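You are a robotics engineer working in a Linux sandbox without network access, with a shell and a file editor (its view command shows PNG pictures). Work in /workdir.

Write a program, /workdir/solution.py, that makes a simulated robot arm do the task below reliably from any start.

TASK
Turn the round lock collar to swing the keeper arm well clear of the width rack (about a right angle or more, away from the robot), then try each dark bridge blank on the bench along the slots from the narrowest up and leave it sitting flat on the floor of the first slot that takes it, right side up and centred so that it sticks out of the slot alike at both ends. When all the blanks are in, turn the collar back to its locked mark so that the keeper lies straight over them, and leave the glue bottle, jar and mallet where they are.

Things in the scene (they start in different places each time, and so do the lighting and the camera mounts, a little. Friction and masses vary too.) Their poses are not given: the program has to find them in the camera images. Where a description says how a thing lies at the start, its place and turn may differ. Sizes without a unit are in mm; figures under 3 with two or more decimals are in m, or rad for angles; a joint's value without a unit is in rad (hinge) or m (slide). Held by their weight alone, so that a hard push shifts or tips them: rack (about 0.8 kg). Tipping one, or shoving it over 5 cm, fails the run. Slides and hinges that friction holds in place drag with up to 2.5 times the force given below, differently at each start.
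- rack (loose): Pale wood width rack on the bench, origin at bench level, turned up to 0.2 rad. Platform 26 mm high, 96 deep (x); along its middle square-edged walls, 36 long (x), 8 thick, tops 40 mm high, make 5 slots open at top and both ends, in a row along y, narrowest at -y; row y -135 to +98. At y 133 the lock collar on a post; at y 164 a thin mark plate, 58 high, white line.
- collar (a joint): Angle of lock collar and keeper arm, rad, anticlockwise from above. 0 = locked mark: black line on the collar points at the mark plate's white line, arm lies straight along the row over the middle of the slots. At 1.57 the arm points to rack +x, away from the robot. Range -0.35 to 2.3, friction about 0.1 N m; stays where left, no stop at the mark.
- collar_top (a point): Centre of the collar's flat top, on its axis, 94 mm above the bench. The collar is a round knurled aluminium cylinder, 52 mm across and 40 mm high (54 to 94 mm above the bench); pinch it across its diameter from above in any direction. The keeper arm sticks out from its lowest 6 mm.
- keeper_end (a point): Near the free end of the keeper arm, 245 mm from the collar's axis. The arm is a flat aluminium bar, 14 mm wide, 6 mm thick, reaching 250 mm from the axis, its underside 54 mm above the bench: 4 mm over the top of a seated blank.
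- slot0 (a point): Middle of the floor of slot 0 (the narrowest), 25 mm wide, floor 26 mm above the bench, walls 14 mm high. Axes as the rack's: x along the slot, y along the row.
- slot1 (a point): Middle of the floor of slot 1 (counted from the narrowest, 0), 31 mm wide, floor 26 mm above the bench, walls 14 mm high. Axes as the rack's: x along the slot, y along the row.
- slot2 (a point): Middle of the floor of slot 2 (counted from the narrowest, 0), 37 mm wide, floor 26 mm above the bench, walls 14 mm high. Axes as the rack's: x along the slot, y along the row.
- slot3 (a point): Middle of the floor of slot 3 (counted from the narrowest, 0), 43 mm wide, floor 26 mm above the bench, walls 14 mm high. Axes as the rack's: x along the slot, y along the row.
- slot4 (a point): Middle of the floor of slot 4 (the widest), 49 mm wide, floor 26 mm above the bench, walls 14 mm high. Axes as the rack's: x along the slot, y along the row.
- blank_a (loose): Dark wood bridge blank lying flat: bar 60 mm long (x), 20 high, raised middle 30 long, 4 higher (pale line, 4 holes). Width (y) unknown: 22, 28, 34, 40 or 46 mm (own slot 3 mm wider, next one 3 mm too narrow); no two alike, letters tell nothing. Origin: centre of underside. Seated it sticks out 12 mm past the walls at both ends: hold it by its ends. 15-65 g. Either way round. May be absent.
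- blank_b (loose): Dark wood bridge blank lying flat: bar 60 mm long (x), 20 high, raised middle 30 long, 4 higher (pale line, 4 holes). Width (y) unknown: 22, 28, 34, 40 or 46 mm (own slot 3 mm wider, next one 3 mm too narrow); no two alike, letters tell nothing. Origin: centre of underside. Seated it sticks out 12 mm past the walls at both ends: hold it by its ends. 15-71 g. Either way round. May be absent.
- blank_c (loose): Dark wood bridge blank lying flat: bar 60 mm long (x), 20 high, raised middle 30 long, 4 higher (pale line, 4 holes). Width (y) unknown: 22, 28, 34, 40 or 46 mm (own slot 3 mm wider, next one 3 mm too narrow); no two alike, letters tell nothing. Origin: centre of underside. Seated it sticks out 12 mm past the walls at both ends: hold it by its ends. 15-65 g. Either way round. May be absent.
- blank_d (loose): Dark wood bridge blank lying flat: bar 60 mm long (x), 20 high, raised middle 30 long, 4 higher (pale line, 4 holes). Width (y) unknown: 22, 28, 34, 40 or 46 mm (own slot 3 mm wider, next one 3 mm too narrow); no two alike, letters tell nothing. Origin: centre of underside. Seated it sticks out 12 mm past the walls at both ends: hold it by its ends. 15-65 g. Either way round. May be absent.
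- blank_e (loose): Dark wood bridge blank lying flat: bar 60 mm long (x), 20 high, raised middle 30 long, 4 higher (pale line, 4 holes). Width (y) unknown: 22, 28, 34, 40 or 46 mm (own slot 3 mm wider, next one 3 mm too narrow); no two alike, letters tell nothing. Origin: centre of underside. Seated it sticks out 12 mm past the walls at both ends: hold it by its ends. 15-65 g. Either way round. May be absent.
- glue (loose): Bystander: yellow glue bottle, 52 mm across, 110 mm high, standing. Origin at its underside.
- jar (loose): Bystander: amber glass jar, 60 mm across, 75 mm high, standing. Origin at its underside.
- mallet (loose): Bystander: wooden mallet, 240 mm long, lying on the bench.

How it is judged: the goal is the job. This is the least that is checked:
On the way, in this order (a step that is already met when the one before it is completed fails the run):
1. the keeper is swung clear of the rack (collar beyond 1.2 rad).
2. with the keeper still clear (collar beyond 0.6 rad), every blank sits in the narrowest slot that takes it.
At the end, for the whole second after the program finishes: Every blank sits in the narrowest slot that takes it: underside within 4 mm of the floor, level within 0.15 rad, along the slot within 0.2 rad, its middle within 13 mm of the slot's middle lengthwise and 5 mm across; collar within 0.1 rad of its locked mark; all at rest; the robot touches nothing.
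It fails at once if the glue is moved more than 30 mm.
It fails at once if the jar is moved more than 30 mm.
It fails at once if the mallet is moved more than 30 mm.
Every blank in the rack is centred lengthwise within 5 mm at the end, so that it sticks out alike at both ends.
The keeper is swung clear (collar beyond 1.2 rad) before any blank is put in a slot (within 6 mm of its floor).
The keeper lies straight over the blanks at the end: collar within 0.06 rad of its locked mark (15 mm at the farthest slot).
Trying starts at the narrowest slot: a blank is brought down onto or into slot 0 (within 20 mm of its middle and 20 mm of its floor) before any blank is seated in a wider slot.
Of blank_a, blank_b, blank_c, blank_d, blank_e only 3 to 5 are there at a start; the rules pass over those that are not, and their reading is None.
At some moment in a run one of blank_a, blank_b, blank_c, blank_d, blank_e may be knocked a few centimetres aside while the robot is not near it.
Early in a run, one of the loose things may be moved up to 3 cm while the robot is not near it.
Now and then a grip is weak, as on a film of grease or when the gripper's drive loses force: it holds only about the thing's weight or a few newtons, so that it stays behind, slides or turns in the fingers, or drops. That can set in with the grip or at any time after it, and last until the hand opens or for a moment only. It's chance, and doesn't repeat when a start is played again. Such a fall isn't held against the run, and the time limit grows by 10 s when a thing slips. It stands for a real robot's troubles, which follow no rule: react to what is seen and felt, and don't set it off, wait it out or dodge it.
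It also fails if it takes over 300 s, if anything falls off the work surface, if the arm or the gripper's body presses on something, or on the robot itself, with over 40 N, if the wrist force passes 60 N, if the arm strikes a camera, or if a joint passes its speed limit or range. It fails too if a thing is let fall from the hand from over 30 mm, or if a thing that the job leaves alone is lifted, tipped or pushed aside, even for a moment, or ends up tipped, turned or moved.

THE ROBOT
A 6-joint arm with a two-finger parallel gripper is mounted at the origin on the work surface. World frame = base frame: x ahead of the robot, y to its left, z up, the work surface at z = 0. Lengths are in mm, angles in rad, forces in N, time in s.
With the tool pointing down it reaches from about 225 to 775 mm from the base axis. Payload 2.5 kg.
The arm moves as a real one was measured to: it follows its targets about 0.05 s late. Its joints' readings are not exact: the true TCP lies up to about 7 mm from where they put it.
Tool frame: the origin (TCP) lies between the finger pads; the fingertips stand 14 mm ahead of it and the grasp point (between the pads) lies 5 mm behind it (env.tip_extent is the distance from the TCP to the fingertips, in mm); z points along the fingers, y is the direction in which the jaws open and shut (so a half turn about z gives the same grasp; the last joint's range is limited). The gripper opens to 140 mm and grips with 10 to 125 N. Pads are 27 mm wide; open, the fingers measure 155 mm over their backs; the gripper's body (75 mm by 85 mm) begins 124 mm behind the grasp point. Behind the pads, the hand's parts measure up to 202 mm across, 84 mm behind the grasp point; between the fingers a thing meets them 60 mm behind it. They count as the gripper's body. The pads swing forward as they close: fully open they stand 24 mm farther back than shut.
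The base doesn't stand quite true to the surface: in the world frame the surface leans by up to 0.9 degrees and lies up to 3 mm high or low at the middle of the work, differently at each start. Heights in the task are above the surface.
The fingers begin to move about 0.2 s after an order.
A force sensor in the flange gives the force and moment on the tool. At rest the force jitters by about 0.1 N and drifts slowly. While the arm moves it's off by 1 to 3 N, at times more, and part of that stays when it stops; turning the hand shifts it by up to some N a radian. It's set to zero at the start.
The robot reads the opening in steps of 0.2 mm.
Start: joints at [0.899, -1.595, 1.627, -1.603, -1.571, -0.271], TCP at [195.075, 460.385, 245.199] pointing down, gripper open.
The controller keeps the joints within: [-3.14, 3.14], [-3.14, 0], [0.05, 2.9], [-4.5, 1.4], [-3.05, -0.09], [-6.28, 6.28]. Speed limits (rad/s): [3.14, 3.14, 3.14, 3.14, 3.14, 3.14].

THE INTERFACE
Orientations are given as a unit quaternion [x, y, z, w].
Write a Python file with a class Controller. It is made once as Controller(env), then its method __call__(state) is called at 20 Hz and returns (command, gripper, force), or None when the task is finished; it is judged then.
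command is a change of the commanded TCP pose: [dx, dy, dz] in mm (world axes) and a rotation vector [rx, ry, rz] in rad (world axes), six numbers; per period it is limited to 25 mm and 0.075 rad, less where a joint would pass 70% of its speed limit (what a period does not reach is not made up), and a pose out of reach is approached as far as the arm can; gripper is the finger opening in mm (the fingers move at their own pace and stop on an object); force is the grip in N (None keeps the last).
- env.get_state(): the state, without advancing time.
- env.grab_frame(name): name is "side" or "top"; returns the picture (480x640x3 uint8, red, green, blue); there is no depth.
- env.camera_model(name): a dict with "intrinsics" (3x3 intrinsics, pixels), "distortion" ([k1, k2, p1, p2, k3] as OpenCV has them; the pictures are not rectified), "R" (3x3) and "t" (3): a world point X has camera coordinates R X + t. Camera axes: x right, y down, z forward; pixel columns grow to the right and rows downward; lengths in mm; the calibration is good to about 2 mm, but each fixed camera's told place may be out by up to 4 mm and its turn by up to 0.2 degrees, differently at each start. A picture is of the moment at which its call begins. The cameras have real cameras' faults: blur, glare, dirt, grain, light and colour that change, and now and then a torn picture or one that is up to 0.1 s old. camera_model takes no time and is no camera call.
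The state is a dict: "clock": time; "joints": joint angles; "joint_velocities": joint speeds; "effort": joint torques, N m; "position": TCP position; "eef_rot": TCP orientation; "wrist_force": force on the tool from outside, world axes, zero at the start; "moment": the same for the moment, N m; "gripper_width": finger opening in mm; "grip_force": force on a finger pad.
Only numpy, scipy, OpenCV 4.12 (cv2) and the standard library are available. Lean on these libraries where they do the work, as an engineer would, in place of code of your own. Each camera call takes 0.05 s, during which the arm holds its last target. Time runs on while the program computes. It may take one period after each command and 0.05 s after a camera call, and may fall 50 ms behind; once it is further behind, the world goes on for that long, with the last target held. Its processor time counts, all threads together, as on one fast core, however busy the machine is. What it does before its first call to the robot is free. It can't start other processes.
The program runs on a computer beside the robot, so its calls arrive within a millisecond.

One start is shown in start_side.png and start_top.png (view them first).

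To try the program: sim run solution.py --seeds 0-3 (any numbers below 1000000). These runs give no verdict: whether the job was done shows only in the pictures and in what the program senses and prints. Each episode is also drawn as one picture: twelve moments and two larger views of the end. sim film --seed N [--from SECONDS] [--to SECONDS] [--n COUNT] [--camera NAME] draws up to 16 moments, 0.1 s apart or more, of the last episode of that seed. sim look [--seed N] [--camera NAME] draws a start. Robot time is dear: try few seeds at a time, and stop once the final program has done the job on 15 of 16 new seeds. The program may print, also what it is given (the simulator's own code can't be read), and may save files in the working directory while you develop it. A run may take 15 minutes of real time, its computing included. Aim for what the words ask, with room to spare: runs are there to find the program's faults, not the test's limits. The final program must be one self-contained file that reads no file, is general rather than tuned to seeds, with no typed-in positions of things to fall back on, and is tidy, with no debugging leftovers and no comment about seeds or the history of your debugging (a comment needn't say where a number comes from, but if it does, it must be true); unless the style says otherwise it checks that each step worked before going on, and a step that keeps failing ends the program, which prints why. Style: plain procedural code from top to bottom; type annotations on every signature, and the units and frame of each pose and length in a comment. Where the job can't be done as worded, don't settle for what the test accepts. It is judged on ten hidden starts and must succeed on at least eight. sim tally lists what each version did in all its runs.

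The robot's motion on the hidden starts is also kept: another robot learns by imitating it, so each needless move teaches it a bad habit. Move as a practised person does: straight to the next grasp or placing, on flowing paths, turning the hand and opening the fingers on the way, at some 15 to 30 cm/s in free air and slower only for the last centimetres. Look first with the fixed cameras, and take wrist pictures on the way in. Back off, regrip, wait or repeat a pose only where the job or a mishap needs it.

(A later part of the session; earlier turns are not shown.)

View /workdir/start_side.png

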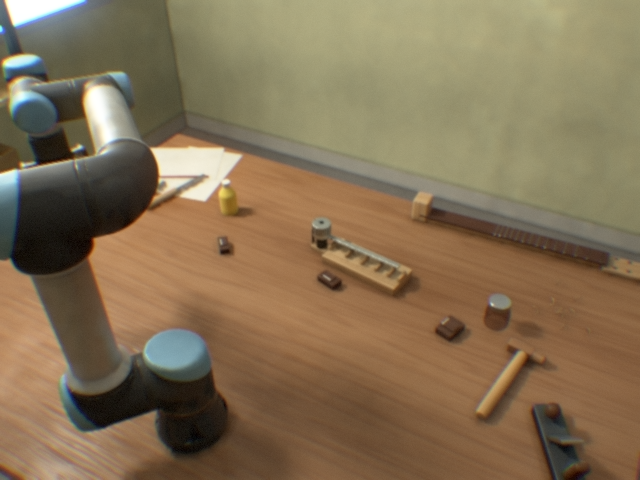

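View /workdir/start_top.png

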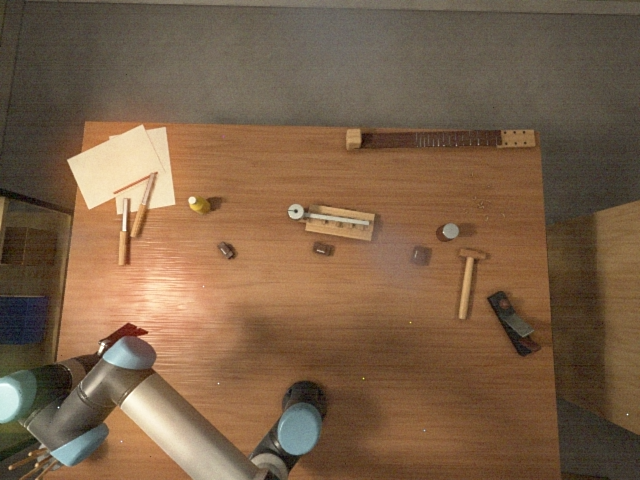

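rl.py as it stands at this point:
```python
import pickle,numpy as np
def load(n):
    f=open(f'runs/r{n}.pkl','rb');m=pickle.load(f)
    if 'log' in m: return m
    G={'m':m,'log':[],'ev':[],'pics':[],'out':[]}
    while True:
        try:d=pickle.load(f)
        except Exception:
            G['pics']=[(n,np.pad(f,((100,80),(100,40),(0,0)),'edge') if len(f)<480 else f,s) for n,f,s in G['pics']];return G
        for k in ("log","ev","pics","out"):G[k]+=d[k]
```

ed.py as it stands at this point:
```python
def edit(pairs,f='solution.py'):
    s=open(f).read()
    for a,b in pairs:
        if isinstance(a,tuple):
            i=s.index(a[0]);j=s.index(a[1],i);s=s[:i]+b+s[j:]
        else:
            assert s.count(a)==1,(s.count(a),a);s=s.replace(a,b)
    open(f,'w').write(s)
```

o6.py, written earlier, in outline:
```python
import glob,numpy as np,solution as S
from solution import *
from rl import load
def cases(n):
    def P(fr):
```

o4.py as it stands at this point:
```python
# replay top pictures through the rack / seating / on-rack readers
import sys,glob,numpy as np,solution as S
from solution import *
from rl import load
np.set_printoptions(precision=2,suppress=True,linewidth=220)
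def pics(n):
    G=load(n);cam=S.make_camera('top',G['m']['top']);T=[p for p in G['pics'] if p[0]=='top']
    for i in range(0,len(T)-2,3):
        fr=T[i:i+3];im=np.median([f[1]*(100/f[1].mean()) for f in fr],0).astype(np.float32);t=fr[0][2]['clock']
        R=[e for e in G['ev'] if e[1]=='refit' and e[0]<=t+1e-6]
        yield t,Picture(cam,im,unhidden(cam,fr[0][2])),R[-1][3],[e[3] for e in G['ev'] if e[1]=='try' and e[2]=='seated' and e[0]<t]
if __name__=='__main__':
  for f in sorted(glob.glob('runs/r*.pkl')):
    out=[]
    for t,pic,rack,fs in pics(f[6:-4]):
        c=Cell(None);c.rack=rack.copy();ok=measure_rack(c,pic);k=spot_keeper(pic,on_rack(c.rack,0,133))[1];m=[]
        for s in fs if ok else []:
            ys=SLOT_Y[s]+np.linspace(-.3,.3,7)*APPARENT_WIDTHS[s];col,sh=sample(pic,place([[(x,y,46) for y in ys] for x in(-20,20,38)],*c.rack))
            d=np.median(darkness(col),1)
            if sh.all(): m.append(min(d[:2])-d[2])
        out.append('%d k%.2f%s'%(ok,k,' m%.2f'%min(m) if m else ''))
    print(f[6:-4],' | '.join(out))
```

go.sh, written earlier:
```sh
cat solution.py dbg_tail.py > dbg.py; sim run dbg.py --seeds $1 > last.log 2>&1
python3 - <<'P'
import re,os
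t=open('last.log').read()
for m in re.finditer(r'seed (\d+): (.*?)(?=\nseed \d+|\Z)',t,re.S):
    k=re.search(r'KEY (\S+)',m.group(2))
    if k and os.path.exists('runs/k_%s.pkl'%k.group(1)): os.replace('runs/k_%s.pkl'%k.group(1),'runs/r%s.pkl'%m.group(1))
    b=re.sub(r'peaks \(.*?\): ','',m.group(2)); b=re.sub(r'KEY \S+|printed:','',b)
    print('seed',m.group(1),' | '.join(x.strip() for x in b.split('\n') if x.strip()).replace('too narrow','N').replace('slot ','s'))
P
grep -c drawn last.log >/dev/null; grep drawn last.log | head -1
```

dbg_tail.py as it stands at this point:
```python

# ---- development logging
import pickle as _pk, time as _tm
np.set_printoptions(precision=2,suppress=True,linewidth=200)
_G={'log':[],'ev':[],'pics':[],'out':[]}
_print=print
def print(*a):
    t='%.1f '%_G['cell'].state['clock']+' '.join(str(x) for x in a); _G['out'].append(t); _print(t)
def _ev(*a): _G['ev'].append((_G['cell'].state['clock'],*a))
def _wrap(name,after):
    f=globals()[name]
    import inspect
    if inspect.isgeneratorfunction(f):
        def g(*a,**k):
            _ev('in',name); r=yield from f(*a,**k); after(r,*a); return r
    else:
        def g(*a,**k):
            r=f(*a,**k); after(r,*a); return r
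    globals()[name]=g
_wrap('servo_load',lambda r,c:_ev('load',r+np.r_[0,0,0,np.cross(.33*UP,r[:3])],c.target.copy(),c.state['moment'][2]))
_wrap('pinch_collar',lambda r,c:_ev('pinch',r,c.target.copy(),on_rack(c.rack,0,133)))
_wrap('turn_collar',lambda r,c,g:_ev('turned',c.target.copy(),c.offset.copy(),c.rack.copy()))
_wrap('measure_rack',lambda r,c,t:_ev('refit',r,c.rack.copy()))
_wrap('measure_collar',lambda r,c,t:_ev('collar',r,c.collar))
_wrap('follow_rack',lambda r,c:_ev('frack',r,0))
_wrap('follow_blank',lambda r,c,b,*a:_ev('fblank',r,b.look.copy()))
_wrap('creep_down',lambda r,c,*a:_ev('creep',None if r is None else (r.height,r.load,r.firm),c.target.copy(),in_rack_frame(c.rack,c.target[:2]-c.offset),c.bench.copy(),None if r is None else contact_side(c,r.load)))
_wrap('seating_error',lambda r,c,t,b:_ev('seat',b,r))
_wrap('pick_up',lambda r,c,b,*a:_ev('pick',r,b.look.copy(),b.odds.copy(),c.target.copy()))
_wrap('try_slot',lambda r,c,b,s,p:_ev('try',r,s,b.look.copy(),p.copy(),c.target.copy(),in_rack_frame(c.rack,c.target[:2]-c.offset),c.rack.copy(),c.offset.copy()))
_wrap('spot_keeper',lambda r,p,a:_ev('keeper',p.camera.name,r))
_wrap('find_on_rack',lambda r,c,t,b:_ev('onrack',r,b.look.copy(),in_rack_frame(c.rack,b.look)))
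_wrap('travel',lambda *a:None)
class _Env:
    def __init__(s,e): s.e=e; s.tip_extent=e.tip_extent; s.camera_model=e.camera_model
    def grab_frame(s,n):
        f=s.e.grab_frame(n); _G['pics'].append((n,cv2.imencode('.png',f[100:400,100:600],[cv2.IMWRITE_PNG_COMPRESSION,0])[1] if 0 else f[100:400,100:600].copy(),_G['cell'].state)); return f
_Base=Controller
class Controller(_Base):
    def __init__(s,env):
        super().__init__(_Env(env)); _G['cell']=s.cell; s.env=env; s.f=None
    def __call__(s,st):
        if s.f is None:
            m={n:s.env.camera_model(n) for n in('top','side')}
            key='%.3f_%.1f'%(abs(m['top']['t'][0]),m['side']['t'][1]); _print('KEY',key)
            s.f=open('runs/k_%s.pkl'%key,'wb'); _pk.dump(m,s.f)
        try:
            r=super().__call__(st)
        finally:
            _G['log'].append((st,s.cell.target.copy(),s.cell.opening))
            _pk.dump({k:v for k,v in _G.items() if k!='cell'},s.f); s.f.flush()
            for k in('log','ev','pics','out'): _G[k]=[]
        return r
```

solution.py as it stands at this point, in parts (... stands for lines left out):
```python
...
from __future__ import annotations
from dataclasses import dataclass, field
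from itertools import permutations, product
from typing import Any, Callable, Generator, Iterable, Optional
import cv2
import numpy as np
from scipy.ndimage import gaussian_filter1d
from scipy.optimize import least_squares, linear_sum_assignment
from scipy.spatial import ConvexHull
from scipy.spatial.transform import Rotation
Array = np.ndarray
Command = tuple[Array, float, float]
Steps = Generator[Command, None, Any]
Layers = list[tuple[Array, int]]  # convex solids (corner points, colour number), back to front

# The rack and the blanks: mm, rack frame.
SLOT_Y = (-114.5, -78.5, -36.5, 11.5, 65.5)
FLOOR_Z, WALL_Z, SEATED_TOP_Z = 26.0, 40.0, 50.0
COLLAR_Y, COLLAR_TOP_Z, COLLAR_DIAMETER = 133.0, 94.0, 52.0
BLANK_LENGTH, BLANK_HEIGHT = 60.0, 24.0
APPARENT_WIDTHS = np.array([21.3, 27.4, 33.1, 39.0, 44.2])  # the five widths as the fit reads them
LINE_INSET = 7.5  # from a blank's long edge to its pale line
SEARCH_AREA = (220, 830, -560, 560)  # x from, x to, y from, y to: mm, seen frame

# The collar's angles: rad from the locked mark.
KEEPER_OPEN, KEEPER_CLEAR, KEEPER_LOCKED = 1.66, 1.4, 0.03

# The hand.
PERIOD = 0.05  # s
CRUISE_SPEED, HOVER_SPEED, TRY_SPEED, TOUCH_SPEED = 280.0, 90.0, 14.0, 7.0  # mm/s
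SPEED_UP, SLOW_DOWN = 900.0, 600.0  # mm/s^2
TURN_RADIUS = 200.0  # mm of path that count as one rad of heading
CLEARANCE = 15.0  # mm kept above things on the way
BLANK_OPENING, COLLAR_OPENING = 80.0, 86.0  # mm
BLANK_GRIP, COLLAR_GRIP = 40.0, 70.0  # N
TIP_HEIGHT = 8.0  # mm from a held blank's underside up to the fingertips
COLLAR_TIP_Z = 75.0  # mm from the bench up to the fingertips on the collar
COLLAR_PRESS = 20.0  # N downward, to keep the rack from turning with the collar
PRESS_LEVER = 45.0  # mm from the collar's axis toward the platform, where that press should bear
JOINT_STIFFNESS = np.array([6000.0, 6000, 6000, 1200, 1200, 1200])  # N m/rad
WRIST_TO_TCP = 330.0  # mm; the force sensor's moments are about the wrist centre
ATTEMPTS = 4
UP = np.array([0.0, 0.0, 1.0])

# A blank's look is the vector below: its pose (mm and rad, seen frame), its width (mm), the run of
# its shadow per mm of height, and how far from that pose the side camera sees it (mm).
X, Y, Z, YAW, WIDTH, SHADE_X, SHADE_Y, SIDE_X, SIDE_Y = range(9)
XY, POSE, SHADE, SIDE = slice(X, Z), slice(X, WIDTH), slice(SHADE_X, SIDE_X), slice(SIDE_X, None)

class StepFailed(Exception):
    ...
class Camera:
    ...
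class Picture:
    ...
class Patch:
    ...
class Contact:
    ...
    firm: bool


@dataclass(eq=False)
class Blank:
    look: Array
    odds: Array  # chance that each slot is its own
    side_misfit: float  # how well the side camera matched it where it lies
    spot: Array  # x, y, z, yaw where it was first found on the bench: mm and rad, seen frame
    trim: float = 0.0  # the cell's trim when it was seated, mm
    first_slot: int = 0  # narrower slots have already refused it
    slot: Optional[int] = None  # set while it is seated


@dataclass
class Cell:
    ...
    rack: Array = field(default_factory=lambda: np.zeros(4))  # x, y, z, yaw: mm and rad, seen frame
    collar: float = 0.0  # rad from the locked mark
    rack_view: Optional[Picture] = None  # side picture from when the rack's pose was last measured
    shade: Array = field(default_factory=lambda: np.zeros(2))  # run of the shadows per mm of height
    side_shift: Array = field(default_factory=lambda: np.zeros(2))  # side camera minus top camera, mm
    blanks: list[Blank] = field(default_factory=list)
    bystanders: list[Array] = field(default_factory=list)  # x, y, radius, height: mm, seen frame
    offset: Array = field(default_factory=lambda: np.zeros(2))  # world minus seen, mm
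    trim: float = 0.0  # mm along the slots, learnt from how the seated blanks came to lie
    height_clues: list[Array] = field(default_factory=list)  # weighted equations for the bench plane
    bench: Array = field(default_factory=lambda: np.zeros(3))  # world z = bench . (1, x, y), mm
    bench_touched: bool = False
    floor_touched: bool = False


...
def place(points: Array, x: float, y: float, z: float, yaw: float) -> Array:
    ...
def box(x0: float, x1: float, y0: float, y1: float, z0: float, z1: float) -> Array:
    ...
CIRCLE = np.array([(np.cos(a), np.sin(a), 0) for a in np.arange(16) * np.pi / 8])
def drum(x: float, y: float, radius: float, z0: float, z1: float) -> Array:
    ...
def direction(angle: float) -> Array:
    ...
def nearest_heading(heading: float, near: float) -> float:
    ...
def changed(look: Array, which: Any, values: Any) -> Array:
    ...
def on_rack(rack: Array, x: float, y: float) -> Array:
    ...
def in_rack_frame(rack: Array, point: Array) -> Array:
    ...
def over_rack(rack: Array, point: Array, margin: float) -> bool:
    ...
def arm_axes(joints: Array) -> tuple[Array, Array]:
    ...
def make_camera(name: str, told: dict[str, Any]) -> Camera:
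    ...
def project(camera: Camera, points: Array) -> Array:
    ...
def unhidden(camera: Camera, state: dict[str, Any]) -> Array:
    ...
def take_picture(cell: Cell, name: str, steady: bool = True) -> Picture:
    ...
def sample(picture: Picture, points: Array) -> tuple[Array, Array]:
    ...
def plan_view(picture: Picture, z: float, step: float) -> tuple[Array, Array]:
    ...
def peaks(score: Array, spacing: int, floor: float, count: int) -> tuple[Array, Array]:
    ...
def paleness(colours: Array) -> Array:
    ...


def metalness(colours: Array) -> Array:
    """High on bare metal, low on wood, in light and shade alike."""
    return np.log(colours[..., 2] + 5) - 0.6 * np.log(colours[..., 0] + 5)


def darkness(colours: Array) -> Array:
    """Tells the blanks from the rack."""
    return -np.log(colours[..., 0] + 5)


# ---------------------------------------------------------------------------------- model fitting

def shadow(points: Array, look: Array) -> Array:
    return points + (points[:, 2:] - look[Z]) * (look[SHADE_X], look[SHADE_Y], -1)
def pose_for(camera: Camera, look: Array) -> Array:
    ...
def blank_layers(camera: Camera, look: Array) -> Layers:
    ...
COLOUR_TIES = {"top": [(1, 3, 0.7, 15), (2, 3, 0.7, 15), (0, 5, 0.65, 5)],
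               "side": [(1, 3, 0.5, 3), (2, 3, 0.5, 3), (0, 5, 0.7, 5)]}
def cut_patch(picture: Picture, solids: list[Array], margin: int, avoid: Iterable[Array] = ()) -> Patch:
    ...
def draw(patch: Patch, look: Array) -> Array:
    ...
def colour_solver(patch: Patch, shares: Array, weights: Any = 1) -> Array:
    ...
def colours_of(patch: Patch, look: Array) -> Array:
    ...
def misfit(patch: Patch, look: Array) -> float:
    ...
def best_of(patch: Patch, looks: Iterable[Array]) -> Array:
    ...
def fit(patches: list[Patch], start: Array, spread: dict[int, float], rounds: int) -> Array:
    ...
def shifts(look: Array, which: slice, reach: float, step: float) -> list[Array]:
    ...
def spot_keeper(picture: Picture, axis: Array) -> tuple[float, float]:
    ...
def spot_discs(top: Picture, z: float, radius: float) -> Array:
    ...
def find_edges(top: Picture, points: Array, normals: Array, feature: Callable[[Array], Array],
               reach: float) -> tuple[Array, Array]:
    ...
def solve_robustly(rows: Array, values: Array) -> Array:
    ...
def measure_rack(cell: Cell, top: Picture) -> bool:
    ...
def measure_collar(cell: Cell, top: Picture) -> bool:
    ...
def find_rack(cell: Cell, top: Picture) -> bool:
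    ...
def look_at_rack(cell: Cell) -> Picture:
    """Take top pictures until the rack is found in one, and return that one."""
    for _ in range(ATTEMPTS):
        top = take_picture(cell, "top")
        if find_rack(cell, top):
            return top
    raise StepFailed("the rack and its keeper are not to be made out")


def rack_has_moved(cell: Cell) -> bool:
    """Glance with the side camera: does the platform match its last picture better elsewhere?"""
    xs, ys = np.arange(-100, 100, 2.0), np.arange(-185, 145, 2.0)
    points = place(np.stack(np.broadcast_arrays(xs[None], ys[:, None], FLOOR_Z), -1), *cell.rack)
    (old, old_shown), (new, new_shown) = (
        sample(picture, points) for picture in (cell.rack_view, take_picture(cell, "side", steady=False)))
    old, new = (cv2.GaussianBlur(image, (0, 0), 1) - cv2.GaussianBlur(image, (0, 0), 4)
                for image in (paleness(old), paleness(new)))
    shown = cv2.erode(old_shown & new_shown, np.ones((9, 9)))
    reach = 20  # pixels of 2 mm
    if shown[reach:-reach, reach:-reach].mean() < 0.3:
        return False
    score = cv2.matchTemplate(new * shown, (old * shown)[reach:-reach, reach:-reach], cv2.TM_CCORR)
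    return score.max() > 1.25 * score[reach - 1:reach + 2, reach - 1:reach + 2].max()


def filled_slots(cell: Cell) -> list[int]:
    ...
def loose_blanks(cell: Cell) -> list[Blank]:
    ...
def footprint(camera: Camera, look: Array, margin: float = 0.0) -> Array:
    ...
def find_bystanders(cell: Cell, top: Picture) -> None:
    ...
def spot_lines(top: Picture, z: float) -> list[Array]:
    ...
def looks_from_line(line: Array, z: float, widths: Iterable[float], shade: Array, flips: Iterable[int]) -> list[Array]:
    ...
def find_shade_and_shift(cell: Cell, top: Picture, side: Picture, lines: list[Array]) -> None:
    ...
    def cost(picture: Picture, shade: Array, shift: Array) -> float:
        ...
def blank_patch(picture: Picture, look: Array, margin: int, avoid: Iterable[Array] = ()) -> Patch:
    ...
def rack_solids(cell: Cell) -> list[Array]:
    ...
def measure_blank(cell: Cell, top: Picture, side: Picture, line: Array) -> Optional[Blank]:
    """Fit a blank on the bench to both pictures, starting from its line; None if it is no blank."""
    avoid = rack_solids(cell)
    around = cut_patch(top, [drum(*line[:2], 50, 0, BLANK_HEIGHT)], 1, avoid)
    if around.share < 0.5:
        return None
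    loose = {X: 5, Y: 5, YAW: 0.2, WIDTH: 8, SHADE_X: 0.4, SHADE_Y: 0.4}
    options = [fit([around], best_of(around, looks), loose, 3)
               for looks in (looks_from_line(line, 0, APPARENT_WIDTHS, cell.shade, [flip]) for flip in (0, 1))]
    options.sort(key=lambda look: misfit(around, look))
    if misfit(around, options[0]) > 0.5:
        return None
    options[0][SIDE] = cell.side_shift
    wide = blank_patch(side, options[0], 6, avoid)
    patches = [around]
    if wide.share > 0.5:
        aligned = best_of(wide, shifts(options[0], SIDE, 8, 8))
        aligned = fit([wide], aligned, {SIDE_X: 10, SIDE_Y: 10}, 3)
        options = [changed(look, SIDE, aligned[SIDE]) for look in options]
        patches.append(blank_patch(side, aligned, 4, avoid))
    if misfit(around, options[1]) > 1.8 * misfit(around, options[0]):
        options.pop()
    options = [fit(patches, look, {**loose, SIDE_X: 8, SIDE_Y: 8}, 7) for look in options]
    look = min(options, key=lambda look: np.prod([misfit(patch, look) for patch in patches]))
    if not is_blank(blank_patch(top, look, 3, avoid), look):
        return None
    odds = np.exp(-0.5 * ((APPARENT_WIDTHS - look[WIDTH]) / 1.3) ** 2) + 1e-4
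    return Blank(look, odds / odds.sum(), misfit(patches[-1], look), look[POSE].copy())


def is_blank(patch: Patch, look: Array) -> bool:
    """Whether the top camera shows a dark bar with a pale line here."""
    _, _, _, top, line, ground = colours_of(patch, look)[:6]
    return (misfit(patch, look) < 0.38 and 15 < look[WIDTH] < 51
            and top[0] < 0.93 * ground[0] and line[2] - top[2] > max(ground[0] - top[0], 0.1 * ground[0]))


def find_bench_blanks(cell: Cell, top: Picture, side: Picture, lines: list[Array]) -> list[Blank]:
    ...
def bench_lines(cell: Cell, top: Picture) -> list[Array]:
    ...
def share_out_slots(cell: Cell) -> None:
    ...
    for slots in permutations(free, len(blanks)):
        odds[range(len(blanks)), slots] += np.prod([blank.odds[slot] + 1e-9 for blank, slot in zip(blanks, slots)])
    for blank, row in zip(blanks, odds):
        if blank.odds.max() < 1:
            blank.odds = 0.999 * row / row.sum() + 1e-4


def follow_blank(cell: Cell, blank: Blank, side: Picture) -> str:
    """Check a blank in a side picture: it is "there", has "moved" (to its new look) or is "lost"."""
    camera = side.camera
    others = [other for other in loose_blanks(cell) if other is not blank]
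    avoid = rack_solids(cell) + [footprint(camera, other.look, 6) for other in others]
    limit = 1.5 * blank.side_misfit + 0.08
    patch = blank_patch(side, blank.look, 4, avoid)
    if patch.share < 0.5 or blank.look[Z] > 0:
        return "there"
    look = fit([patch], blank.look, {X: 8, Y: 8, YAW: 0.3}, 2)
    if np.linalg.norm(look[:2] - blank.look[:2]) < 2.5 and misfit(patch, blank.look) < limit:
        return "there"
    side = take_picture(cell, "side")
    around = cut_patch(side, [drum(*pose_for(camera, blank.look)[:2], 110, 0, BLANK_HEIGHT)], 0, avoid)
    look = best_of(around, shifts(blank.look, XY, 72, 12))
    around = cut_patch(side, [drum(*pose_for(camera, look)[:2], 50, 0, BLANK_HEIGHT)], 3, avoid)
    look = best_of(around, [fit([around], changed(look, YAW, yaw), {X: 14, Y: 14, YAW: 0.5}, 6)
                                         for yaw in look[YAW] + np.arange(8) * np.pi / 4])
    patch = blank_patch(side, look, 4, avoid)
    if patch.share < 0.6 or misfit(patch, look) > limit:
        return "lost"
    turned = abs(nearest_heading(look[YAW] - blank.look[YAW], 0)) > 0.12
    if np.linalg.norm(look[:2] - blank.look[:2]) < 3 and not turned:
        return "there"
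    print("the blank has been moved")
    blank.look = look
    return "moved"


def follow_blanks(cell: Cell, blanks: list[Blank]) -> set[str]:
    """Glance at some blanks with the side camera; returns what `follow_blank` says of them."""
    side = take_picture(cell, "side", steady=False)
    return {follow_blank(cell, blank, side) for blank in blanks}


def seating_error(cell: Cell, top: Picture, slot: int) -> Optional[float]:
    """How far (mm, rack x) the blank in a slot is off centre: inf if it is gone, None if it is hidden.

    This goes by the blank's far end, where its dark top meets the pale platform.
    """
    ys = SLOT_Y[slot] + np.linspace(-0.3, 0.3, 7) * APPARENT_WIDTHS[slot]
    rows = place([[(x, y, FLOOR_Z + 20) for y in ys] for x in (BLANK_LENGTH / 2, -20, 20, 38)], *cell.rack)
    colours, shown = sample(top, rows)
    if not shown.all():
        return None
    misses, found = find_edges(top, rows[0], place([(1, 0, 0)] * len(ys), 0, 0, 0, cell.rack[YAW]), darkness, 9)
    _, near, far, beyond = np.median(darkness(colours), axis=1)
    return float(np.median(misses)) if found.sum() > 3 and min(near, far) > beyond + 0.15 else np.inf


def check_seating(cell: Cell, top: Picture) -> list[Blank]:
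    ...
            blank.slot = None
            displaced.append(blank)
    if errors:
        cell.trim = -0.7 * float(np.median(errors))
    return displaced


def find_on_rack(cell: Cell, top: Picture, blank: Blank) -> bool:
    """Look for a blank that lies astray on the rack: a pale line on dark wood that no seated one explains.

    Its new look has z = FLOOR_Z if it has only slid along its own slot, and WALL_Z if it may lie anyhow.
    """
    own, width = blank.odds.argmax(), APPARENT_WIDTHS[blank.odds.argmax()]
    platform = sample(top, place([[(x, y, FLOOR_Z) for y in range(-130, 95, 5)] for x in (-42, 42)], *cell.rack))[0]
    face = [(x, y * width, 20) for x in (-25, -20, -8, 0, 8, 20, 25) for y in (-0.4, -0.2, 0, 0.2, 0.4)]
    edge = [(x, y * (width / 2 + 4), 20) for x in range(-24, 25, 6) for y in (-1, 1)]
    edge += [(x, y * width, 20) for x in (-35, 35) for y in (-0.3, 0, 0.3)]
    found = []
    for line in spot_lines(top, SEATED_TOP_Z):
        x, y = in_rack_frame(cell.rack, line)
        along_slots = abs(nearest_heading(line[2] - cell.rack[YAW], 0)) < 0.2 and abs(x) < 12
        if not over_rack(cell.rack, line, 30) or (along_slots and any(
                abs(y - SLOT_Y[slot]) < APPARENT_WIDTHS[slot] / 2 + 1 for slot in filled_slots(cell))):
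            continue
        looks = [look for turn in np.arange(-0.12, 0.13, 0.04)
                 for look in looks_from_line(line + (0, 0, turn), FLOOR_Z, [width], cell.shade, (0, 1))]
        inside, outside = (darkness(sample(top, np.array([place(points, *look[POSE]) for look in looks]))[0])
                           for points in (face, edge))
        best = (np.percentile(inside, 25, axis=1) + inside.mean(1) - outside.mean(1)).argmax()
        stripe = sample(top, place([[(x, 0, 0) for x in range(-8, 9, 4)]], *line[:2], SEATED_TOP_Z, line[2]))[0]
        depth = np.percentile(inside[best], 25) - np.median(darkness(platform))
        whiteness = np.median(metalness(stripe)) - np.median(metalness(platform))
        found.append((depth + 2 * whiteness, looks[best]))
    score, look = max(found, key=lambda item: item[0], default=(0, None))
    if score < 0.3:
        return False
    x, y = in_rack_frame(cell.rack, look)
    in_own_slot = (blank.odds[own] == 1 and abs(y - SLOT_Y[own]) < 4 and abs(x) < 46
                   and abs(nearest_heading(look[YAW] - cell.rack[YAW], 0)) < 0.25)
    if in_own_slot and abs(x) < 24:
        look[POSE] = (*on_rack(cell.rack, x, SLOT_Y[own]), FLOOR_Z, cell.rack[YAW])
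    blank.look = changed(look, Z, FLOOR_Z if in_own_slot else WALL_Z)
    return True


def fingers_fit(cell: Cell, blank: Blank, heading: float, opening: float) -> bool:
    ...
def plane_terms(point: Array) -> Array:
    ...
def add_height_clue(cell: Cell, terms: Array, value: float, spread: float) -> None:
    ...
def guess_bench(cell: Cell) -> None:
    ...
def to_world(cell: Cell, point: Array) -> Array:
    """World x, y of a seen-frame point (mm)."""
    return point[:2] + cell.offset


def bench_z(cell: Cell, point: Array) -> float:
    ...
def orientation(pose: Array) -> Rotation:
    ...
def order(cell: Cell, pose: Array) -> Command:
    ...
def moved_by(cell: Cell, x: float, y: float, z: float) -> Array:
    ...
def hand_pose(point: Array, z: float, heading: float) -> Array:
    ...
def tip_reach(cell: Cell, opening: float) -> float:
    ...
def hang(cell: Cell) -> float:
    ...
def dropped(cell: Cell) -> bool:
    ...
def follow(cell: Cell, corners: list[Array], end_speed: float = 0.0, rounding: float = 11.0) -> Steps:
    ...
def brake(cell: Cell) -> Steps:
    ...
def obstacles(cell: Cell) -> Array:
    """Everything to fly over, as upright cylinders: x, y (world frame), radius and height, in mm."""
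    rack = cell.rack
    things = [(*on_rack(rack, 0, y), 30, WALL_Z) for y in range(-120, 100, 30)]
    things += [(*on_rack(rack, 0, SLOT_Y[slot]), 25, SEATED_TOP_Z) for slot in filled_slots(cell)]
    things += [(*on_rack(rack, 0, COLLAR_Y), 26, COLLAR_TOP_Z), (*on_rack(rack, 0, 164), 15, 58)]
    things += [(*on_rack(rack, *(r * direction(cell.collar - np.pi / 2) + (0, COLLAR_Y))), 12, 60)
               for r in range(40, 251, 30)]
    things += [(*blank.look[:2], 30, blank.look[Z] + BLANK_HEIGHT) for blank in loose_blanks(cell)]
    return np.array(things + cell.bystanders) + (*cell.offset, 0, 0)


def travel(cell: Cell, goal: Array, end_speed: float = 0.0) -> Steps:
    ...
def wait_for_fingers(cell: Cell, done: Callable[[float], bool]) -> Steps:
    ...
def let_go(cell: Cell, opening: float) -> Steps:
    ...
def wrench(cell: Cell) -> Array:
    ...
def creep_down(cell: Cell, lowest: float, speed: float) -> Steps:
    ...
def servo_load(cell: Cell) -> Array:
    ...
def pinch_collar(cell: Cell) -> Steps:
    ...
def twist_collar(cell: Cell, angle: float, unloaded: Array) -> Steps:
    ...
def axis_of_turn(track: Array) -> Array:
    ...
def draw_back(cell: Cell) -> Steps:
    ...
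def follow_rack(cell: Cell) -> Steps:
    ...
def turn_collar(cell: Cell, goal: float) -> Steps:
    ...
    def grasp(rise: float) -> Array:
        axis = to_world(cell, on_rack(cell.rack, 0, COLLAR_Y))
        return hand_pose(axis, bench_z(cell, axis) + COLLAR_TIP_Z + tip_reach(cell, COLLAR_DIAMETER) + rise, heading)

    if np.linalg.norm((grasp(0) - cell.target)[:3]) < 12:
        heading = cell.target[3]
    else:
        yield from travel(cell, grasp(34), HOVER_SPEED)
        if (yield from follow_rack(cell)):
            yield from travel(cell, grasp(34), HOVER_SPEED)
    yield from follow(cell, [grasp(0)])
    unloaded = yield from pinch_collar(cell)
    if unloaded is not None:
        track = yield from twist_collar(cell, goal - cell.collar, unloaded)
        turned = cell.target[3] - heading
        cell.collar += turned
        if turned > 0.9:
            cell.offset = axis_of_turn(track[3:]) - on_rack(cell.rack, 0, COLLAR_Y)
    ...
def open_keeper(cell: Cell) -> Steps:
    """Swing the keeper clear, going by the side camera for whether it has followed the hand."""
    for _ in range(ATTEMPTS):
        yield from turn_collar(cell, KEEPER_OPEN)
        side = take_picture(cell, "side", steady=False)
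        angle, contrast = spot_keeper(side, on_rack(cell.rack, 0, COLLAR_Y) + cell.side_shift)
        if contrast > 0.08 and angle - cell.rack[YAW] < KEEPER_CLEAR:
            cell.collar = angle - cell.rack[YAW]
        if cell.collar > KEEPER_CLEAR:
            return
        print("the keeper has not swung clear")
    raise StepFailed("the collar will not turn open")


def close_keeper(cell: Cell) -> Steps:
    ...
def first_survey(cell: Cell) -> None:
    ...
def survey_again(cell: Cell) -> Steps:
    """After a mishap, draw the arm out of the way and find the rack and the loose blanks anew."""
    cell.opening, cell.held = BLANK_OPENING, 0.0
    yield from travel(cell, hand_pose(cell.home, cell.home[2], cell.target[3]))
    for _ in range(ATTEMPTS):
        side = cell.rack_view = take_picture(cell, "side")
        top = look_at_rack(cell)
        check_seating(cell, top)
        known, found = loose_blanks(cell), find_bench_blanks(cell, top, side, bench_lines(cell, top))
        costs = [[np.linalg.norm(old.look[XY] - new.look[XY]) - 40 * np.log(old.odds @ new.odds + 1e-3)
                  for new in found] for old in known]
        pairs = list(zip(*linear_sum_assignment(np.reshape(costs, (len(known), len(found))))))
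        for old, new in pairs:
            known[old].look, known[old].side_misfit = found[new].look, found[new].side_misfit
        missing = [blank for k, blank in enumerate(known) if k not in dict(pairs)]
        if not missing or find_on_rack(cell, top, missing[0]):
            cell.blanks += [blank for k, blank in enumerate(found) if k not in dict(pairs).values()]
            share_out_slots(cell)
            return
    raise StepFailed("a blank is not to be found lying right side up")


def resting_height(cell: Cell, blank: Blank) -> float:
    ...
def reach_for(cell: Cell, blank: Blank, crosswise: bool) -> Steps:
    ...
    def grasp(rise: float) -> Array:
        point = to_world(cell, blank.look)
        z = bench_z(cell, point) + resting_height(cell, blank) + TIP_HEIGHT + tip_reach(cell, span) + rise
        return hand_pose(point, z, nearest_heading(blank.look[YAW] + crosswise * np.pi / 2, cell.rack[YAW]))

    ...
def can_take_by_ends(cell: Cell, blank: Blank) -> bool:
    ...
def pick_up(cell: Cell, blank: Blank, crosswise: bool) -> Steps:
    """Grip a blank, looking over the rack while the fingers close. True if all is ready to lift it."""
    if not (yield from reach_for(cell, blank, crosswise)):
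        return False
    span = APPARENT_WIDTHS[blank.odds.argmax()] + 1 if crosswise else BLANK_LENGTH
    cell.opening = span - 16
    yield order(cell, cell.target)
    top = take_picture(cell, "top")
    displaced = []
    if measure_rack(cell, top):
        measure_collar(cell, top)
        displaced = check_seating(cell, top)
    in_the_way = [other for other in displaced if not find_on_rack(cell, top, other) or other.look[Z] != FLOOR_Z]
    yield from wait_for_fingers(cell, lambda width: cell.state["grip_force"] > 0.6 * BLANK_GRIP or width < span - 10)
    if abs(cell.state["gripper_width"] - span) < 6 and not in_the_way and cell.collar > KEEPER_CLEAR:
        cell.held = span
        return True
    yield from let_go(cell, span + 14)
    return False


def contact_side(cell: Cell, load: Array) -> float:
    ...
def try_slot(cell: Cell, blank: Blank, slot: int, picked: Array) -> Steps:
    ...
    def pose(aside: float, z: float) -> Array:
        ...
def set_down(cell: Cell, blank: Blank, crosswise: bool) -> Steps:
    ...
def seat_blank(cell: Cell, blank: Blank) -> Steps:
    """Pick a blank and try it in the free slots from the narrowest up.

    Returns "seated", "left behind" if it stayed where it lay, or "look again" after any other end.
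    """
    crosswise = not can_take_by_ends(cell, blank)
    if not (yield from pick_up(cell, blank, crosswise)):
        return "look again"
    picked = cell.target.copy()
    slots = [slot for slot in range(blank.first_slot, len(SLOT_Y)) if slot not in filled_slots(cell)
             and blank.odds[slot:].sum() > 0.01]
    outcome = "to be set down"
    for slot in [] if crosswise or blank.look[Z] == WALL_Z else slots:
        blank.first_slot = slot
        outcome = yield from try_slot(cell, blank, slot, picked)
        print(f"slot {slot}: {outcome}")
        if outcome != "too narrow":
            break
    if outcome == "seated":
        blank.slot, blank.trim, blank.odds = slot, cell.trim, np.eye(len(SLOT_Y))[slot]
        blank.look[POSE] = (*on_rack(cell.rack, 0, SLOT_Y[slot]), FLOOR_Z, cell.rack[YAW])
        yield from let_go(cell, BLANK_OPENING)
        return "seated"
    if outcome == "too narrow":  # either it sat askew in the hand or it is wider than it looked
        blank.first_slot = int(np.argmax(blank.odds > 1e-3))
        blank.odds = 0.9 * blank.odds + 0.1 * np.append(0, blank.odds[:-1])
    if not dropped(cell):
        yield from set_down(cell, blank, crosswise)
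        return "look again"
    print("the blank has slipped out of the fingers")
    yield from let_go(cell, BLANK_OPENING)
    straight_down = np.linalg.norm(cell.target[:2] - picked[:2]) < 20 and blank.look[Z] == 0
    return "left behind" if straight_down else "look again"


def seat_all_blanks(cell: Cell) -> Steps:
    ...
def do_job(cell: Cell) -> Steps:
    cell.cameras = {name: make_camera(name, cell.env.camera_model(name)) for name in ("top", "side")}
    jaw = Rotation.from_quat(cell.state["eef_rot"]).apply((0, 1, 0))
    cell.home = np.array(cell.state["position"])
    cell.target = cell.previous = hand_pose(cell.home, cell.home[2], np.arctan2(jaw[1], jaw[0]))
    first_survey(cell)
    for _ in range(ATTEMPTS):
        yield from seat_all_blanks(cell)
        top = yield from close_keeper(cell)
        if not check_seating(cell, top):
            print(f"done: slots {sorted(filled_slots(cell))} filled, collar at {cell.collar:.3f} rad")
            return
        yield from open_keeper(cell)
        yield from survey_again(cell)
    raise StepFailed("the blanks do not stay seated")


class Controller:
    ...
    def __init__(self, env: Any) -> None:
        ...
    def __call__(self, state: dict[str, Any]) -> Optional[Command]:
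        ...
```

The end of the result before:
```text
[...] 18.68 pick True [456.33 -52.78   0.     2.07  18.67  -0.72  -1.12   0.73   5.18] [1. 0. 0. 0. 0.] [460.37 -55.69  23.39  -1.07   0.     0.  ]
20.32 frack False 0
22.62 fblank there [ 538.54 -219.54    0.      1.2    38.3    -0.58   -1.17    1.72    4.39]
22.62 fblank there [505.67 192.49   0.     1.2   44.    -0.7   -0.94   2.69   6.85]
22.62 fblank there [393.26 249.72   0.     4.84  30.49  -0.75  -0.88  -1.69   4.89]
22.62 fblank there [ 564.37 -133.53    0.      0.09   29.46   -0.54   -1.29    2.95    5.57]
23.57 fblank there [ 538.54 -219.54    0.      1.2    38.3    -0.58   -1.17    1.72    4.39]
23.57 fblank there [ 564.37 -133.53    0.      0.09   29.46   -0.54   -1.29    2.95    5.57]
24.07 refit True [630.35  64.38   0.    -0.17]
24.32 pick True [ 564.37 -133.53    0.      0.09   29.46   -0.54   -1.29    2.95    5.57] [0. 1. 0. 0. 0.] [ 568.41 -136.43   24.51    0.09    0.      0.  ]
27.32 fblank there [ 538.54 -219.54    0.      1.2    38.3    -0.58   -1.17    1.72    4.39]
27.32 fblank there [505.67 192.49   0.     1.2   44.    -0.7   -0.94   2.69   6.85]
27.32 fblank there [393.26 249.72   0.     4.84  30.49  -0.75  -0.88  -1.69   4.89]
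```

```bash
cd /workdir && export OMP_NUM_THREADS=1 OPENBLAS_NUM_THREADS=1; cat > rg.py <<'E'
import glob,numpy as np
from solution import *
from rl import load
np.set_printoptions(precision=2,suppress=True,linewidth=220)
rows=[];ys=[];info=[]
for f in sorted(glob.glob('runs/r*.pkl')):
    G=load(f[6:-4])
    for e in G['ev']:
        if e[1]=='try' and e[2]=='seated' and e[4][2]==0:
            s,look,pk,tg,loc,rack,off=e[3:]
            a=loc[1]-SLOT_Y[s];col=on_rack(rack,0,133);tc=np.arctan2(col[1],col[0])
            lat=direction(pk[3]+np.pi/2);ry=direction(rack[3]+np.pi/2)
            def rot(v,p):
                return place((*v,0),0,0,0,np.arctan2(p[1],p[0])-tc)[:2]-v
            # true offset larger at pick -> blank sits +lat in hand -> need aside negative
            g=lambda fn:-lat@fn(pk)+ry@fn(tg)
            er=direction(tc);et=direction(tc+np.pi/2)
            flip=np.sign(direction(look[3]+np.pi/2)@lat)
            r=[g(lambda p:rot(off,p)),g(lambda p:rot(er,p)),g(lambda p:rot(et,p)),g(lambda p:(p[:2]-col)/300),g(lambda p:np.array([col[1]-p[1],p[0]-col[0]])/300),g(lambda p:np.array([1,0])),g(lambda p:np.array([0,1])),flip,flip*(look[4]-APPARENT_WIDTHS[s]),g(lambda p:(look[7:9]*0)),1,(pk[3]-rack[3])]
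            rows.append(r);ys.append(a);info.append((f[6:-4],s,pk[:2].round(),round(pk[3],2),round(a,1)))
A=np.array(rows);y=np.array(ys);print(len(y),y.std(),np.mean(np.abs(y)<.3))
names='rotoff rad tan scale rot cx cy flip flipw z const dyaw'.split()
from itertools import combinations
for k in(1,2,3):
    res=[]
    for c in combinations([i for i in range(12) if i!=9],k):
        B=A[:,c];w=np.linalg.lstsq(B,y,rcond=None)[0];H=np.diag(B@np.linalg.pinv(B));res.append((np.sqrt(np.mean(((y-B@w)/(1-H))**2)),[names[i] for i in c],w))
    for r in sorted(res,key=lambda r:r[0])[:4]: print(r)
E
python3 rg.py
```

```text
61 1.7423815819146682 0.5737704918032787
(np.float64(1.4510564117161264), ['rad'], array([3.49]))
(np.float64(1.4706735479699518), ['rotoff'], array([0.54]))
(np.float64(1.581417829640906), ['scale'], array([1.34]))
(np.float64(1.7414736901624357), ['rot'], array([-0.85]))
(np.float64(1.344790101897545), ['rad', 'rot'], array([ 3.33, -0.73]))
(np.float64(1.3477095262328247), ['rad', 'tan'], array([ 3.54, -1.69]))
(np.float64(1.3619850165773888), ['rotoff', 'flip'], array([0.57, 0.58]))
(np.float64(1.3818699276436626), ['rotoff', 'rad'], array([0.32, 2.16]))
(np.float64(1.235219309294812), ['rad', 'tan', 'flip'], array([ 3.67, -1.84,  0.55]))
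(np.float64(1.2525648811954542), ['rad', 'rot', 'flip'], array([ 3.44, -0.74,  0.51]))
(np.float64(1.253985199004975), ['rad', 'rot', 'dyaw'], array([ 3.66, -1.08,  0.67]))
(np.float64(1.2579044959120034), ['rotoff', 'rad', 'flip'], array([0.36, 2.1 , 0.56]))
```

```bash
cd /workdir && export OMP_NUM_THREADS=1 OPENBLAS_NUM_THREADS=1; python3 - <<'E'
import glob,numpy as np
from solution import *
from rl import load
np.set_printoptions(precision=2,suppress=True)
o=[]
for f in sorted(glob.glob('runs/r*.pkl')):
    e=[e for e in load(f[6:-4])['ev'] if e[1]=='turned'][0];col=on_rack(e[4],0,133)
    o.append(place((*e[3],0),0,0,0,-np.arctan2(col[1],col[0]))[:2])
print(np.array(o).T,np.mean(o,0),np.std(o,0))
E
```

```text
[[  3.63   9.02   2.3    1.48   5.27   3.37   5.42   8.56   3.04   1.79
    3.26   0.18   5.37   3.59   5.7    3.94   4.96]
 [ -1.39  -2.54  -2.82  -4.    -6.41  -5.66   0.25  -7.    -3.94  -6.85
    1.89  -5.    -0.82   0.89 -10.38  -3.27  -2.41]] [ 4.17 -3.5 ] [2.25 3.1 ]
```

```bash
cd /workdir && export OMP_NUM_THREADS=1 OPENBLAS_NUM_THREADS=1; cp solution.py old/sol_before_corr.py; cat > e1.py <<'E'
from ed import edit
edit([
("LINE_INSET = 7.5  # from a blank's long edge to its pale line\n",
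 "LINE_INSET = 7.5  # from a blank's long edge to its pale line\nCENTRE_BIAS = 0.7  # the fit puts a blank this much too far toward its pale line\n"),
("ATTEMPTS = 4\n","READING_BIAS = (4.0, -2.5, 0.0)  # mm, outward and leftward: world minus seen, averaged over trial runs\nATTEMPTS = 4\n"),
("    side_misfit: float  # how well the side camera matched it where it lies\n",
 "    view: Picture  # side picture from when it was last measured\n    side_misfit: float  # how well the model matched that picture\n"),
("# world minus seen, mm\n    trim","# world minus seen beyond the bias, mm\n    trim"),
("return Blank(look, odds / odds.sum(), misfit(","return Blank(look, odds / odds.sum(), side, misfit("),
("15 < look[WIDTH] < 51","13 < look[WIDTH] < 51"),
('''def darkness(colours: Array) -> Array:
    """Tells the blanks from the rack."""
    return -np.log(colours[..., 0] + 5)
''','''def yellowness(colours: Array) -> Array:
    """Higher on the rack than on a blank, in light and shade alike."""
    return np.log(colours + 5) @ np.float32([-0.5, 1, -0.5])


def darkness(colours: Array) -> Array:
    return -np.log(colours[..., 0] + 5)


def blankness(colours: Array) -> Array:
    """Falls sharply from a blank to the rack, even where the rack is in shade."""
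    return -np.log(colours[..., 1] + 5) - 3 * yellowness(colours)


def fine_detail(colours: Array, blur: float) -> Array:
    """Paleness without the grain (under `blur` pixels) and without the broad light and shade."""
    pale = paleness(colours)
    return cv2.GaussianBlur(pale, (0, 0), blur) - cv2.GaussianBlur(pale, (0, 0), 4 * blur)
'''),
('''    old, new = (cv2.GaussianBlur(image, (0, 0), 1) - cv2.GaussianBlur(image, (0, 0), 4)
                for image in (paleness(old), paleness(new)))
''','''    old, new = fine_detail(old, 1), fine_detail(new, 1)
'''),
(("def follow_blank(cell","def follow_blanks("),'''def looks_unchanged(blank: Blank, side: Picture, avoid: list[Array]) -> bool:
    """Whether a side picture shows what the last one did where a blank lay; true also if it is hidden."""
    both = Picture(side.camera, side.image, side.visible & blank.view.visible)
    patch = cut_patch(both, [footprint(side.camera, blank.look)], 1, avoid)
    if patch.share < 0.5:
        return True
    (u, v), (height, width) = patch.origin, patch.grid.shape[1:]
    old, new = (fine_detail(picture.image[v:v + height, u:u + width], 0.7).ravel()[patch.keep]
                for picture in (blank.view, side))
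    return np.corrcoef(old, new)[0, 1] > 0.68


def follow_blank(cell: Cell, blank: Blank, side: Picture) -> str:
    """Check a blank in a side picture: it is "there", has "moved" (to its new look) or is "lost"."""
    camera = side.camera
    others = [other for other in loose_blanks(cell) if other is not blank]
    avoid = rack_solids(cell) + [footprint(camera, other.look, 6) for other in others]
    if blank.look[Z] > 0 or looks_unchanged(blank, side, avoid):
        return "there"
    side = take_picture(cell, "side")
    if looks_unchanged(blank, side, avoid):
        return "there"
    around = cut_patch(side, [drum(*pose_for(camera, blank.look)[:2], 110, 0, BLANK_HEIGHT)], 0, avoid)
    look = best_of(around, shifts(blank.look, XY, 72, 12))
    around = cut_patch(side, [drum(*pose_for(camera, look)[:2], 50, 0, BLANK_HEIGHT)], 3, avoid)
    turned = [changed(look, YAW, yaw) for yaw in look[YAW] + np.arange(8) * np.pi / 4]
    look = best_of(around, [fit([around], start, {X: 14, Y: 14, YAW: 0.5}, 6) for start in turned])
    patch = blank_patch(side, look, 4, avoid)
    if patch.share < 0.6 or misfit(patch, look) > 1.5 * blank.side_misfit + 0.08:
        return "lost"
    print("a blank has been moved")
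    blank.look, blank.view = look, side
    return "moved"


'''),
(("def seating_error(","def find_on_rack("),'''def platform_colours(cell: Cell, top: Picture) -> Array:
    """Colours along the platform's two bare margins, as far as they show."""
    margins = [[(x, y, FLOOR_Z) for y in range(-130, 95, 5)] for x in (-42, 42)]
    colours, shown = sample(top, place(margins, *cell.rack))
    return colours[shown > 0]


def seating_error(cell: Cell, top: Picture, slot: int) -> Optional[float]:
    """How far (mm, rack x) the blank in a slot is off centre: inf if it is gone, None if it is hidden.

    Both its ends must show dark wood; the distance goes by the edge at the far end.
    """
    ys = SLOT_Y[slot] + np.linspace(-0.3, 0.3, 7) * APPARENT_WIDTHS[slot]
    xs = (-24, -21, -18, 18, 21, 24, BLANK_LENGTH / 2, 39)
    rows = place([[(x, y, FLOOR_Z + 20) for y in ys] for x in xs], *cell.rack)
    colours, shown = sample(top, rows)
    if not shown.all():
        return None
    ends = yellowness(colours[:6].reshape(2, -1, 3).mean(1))
    if ends.max() > np.median(yellowness(platform_colours(cell, top))) - 0.025:
        return np.inf
    misses, found = find_edges(top, rows[6], place([(1, 0, 0)] * len(ys), 0, 0, 0, cell.rack[YAW]), blankness, 9)
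    return float(np.median(misses)) + 0.3 if found.sum() > 3 else np.inf


def check_seating(cell: Cell, top: Picture) -> list[Blank]:
    """The seated blanks that show to be gone or off centre. The others serve to trim the next placings."""
    seated = [blank for blank in cell.blanks if blank.slot is not None]
    errors = {blank: error for blank in seated if (error := seating_error(cell, top, blank.slot)) is not None}
    untrimmed = [error - blank.trim for blank, error in errors.items() if abs(error) < 9]
    if untrimmed:
        cell.trim = -0.7 * float(np.median(untrimmed))
    return [blank for blank, error in errors.items() if abs(error) > 4]


def unseat_displaced(cell: Cell, top: Picture) -> list[Blank]:
    """Count the blanks that fail `check_seating` as loose again, and return them."""
    displaced = check_seating(cell, top)
    for blank in displaced:
        print(f"the blank in slot {blank.slot} is not where it should be")
        blank.slot = None
    return displaced


'''),
("    platform = sample(top, place([[(x, y, FLOOR_Z) for y in range(-130, 95, 5)] for x in (-42, 42)], *cell.rack))[0]\n","    platform = platform_colours(cell, top)\n"),
("    return point[:2] + cell.offset\n","    return place(READING_BIAS, *(point[:2] + cell.offset), 0, np.arctan2(point[1], point[0]))[:2]\n"),
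("    return np.array(things + cell.bystanders) + (*cell.offset, 0, 0)\n","    return np.array([(*to_world(cell, np.array(thing)), *thing[2:]) for thing in things + cell.bystanders])\n"),
("cell.offset = axis_of_turn(track[3:]) - on_rack(cell.rack, 0, COLLAR_Y)","cell.offset += axis_of_turn(track[3:]) - to_world(cell, on_rack(cell.rack, 0, COLLAR_Y))"),
("        check_seating(cell, top)\n        known","        unseat_displaced(cell, top)\n        known"),
("            known[old].look, known[old].side_misfit = found[new].look, found[new].side_misfit\n",
 "            known[old].look, known[old].side_misfit = found[new].look, found[new].side_misfit\n            known[old].view = side\n"),
("        displaced = check_seating(cell, top)\n    in_the","        displaced = unseat_displaced(cell, top)\n    in_the"),
("        point = to_world(cell, blank.look)\n        z = bench_z(cell, point) + resting","        point = to_world(cell, place((0, -CENTRE_BIAS, 0), *blank.look[POSE]))\n        z = bench_z(cell, point) + resting"),
('''    slots = [slot for slot in range(blank.first_slot, len(SLOT_Y)) if slot not in filled_slots(cell)
             and blank.odds[slot:].sum() > 0.01]
''','''    taken = [other.odds.argmax() for other in cell.blanks if other is not blank and other.look[Z] == FLOOR_Z]
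    slots = [slot for slot in range(blank.first_slot, len(SLOT_Y))
             if slot not in taken and blank.odds[slot:].sum() > 0.01]
'''),
(("    for _ in range(ATTEMPTS):\n        yield from seat_all_blanks",'    raise StepFailed("the blanks do not'),'''    false_alarm = False  # the keeper hides much of the blanks, so a look with it open has the last word
    for _ in range(ATTEMPTS):
        yield from seat_all_blanks(cell)
        top = yield from close_keeper(cell)
        if false_alarm or not check_seating(cell, top):
            print(f"done: slots {sorted(filled_slots(cell))} filled, collar at {cell.collar:.3f} rad")
            return
        print("a blank under the keeper looks out of place")
        yield from open_keeper(cell)
        yield from survey_again(cell)
        false_alarm = not loose_blanks(cell)
'''),
])
E
python3 e1.py; sed -i 's/c.target\[:2\]-c.offset/2*c.target[:2]-to_world(c,c.target)/g' dbg_tail.py
cat > o8.py <<'E'
from o6 import *
from o4 import pics
A=[]
for f in sorted(glob.glob('runs/r*.pkl')):
    n=f[6:-4]
    for e,pic,ref,rack,oth in cases(n):
        c=Cell(None);c.rack=rack;avoid=rack_solids(c)+[footprint(pic.camera,o,6) for o in oth]
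        if not looks_unchanged(Blank(e[3],None,ref,0,None),pic,avoid): print(n,'%.1f'%e[0],e[2],end='; ')
    o=[]
    for t,pic,rack,fs in pics(n):
        c=Cell(None);c.rack=rack.copy()
        if measure_rack(c,pic): o+=[(round(t),s,r) for s in set(fs) if (r:=seating_error(c,pic,s)) is not None]
    print('\n',n,[x for x in o if abs(x[2])>2.8]);A+=[x[2] for x in o if abs(x[2])<9]
print(np.percentile(A,[0,5,50,95,100]))
E
python3 o8.py
```

```text
10 28.7 moved; 10 29.6 there; 
 10 []
11 27.5 moved; 11 29.7 there; 
 11 []

 12 [(17, 0, inf)]

 13 []

 14 []

 15 []

 16 []

 17 [(51, 0, inf), (59, 0, inf), (70, 0, inf), (76, 4, 2.8864733407004035), (169, 0, -2.936362317934533)]
18 9.9 lost; 18 13.1 there; 18 16.9 there; 
 18 []
19 34.1 there; 19 37.4 there; 
 19 []
20 8.2 moved; 20 24.1 there; 20 31.9 there; 20 34.3 there; 
 20 []

 21 []
22 8.1 moved; 22 16.7 there; 22 22.6 there; 22 37.9 there; 22 47.1 there; 22 48.3 there; 
 22 []

 23 []

 24 []

 5 []

 7 [(42, 0, -4.311286299613316)]
[-4.31 -2.19  0.08  1.72  2.89]
```

```bash
cd /workdir && sed -i 's/float(np.median(misses)) + 0.3 if/float(np.median(misses)) if/' solution.py && bash go.sh 17,18,21,23,24,25,26,27
```

```text
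seed 17 ran (81.95 s, 0.85 s of it while the program computed) | {'wrist_N': 21.58, 'joint_speed': 0.39} | 0.0 4 blanks on the bench | 14.5 s0: seated | 18.6 s1: N | 20.6 s2: seated | 28.2 s1: N | 30.7 s3: seated | 36.5 s1: N | 39.4 s4: seated | 46.1 a blank under the keeper looks out of place | 54.4 the blank in s0 is not where it should be | 73.3 s0: seated | 80.5 done: slots [0, 2, 3, 4] filled, collar at -0.003 rad
seed 18 ran (56.25 s, 3.0 s of it while the program computed) | {'wrist_N': 21.91, 'joint_speed': 0.42} | 0.0 5 blanks on the bench | 24.1 s0: seated | 28.6 s1: seated | 35.2 s2: seated | 41.8 s3: seated | 48.1 s4: seated | 54.8 done: slots [0, 1, 2, 3, 4] filled, collar at -0.006 rad
seed 21 ran (34.4 s, 0.55 s of it while the program computed) | {'wrist_N': 21.25, 'joint_speed': 0.43} | 0.0 3 blanks on the bench | 13.7 s0: seated | 20.3 s1: seated | 26.1 s2: seated | 33.0 done: slots [0, 1, 2] filled, collar at -0.006 rad
seed 23 ran (59.75 s, 0.85 s of it while the program computed) | {'wrist_N': 21.57, 'joint_speed': 0.42} | 0.0 5 blanks on the bench | 15.0 s0: seated | 20.7 s1: seated | 26.3 s2: seated | 30.6 s3: slipped | 45.1 s3: seated | 51.6 s4: seated | 58.3 done: slots [0, 1, 2, 3, 4] filled, collar at -0.001 rad
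seed 24 ran (45.66 s, 0.41 s of it while the program computed) | {'wrist_N': 21.52, 'joint_speed': 0.4} | 0.0 5 blanks on the bench | 14.6 s0: seated | 21.1 s1: seated | 26.1 s2: seated | 31.6 s3: seated | 37.5 s4: seated | 44.2 done: slots [0, 1, 2, 3, 4] filled, collar at -0.006 rad
seed 25 ran (40.9 s, 0.6 s of it while the program computed) | {'wrist_N': 21.42, 'joint_speed': 0.39} | 0.0 3 blanks on the bench | 7.7 a blank has been moved | 16.4 s0: seated | 21.6 s1: N | 23.8 s2: seated | 28.6 s1: N | 30.1 s3: N | 32.8 s4: seated | 39.5 done: slots [0, 2, 4] filled, collar at -0.003 rad
seed 26 ran (49.81 s, 0.61 s of it while the program computed) | {'wrist_N': 22.0, 'joint_speed': 0.4} | 0.0 4 blanks on the bench | 17.0 s0: seated | 24.3 s1: N | 26.5 s2: seated | 32.1 s1: N | 34.5 s3: seated | 38.7 s1: N | 41.7 s4: seated | 48.4 done: slots [0, 2, 3, 4] filled, collar at 0.000 rad
seed 27 stopped at 9.98 s: the force at the wrist passed 60 N (9.98 s, 0.38 s of it while the program computed) | {'wrist_N': 73.21, 'joint_speed': 0.39} | 0.0 3 blanks on the bench
seed 17 drawn, picture: /workdir/pics/film_76_17.png
```

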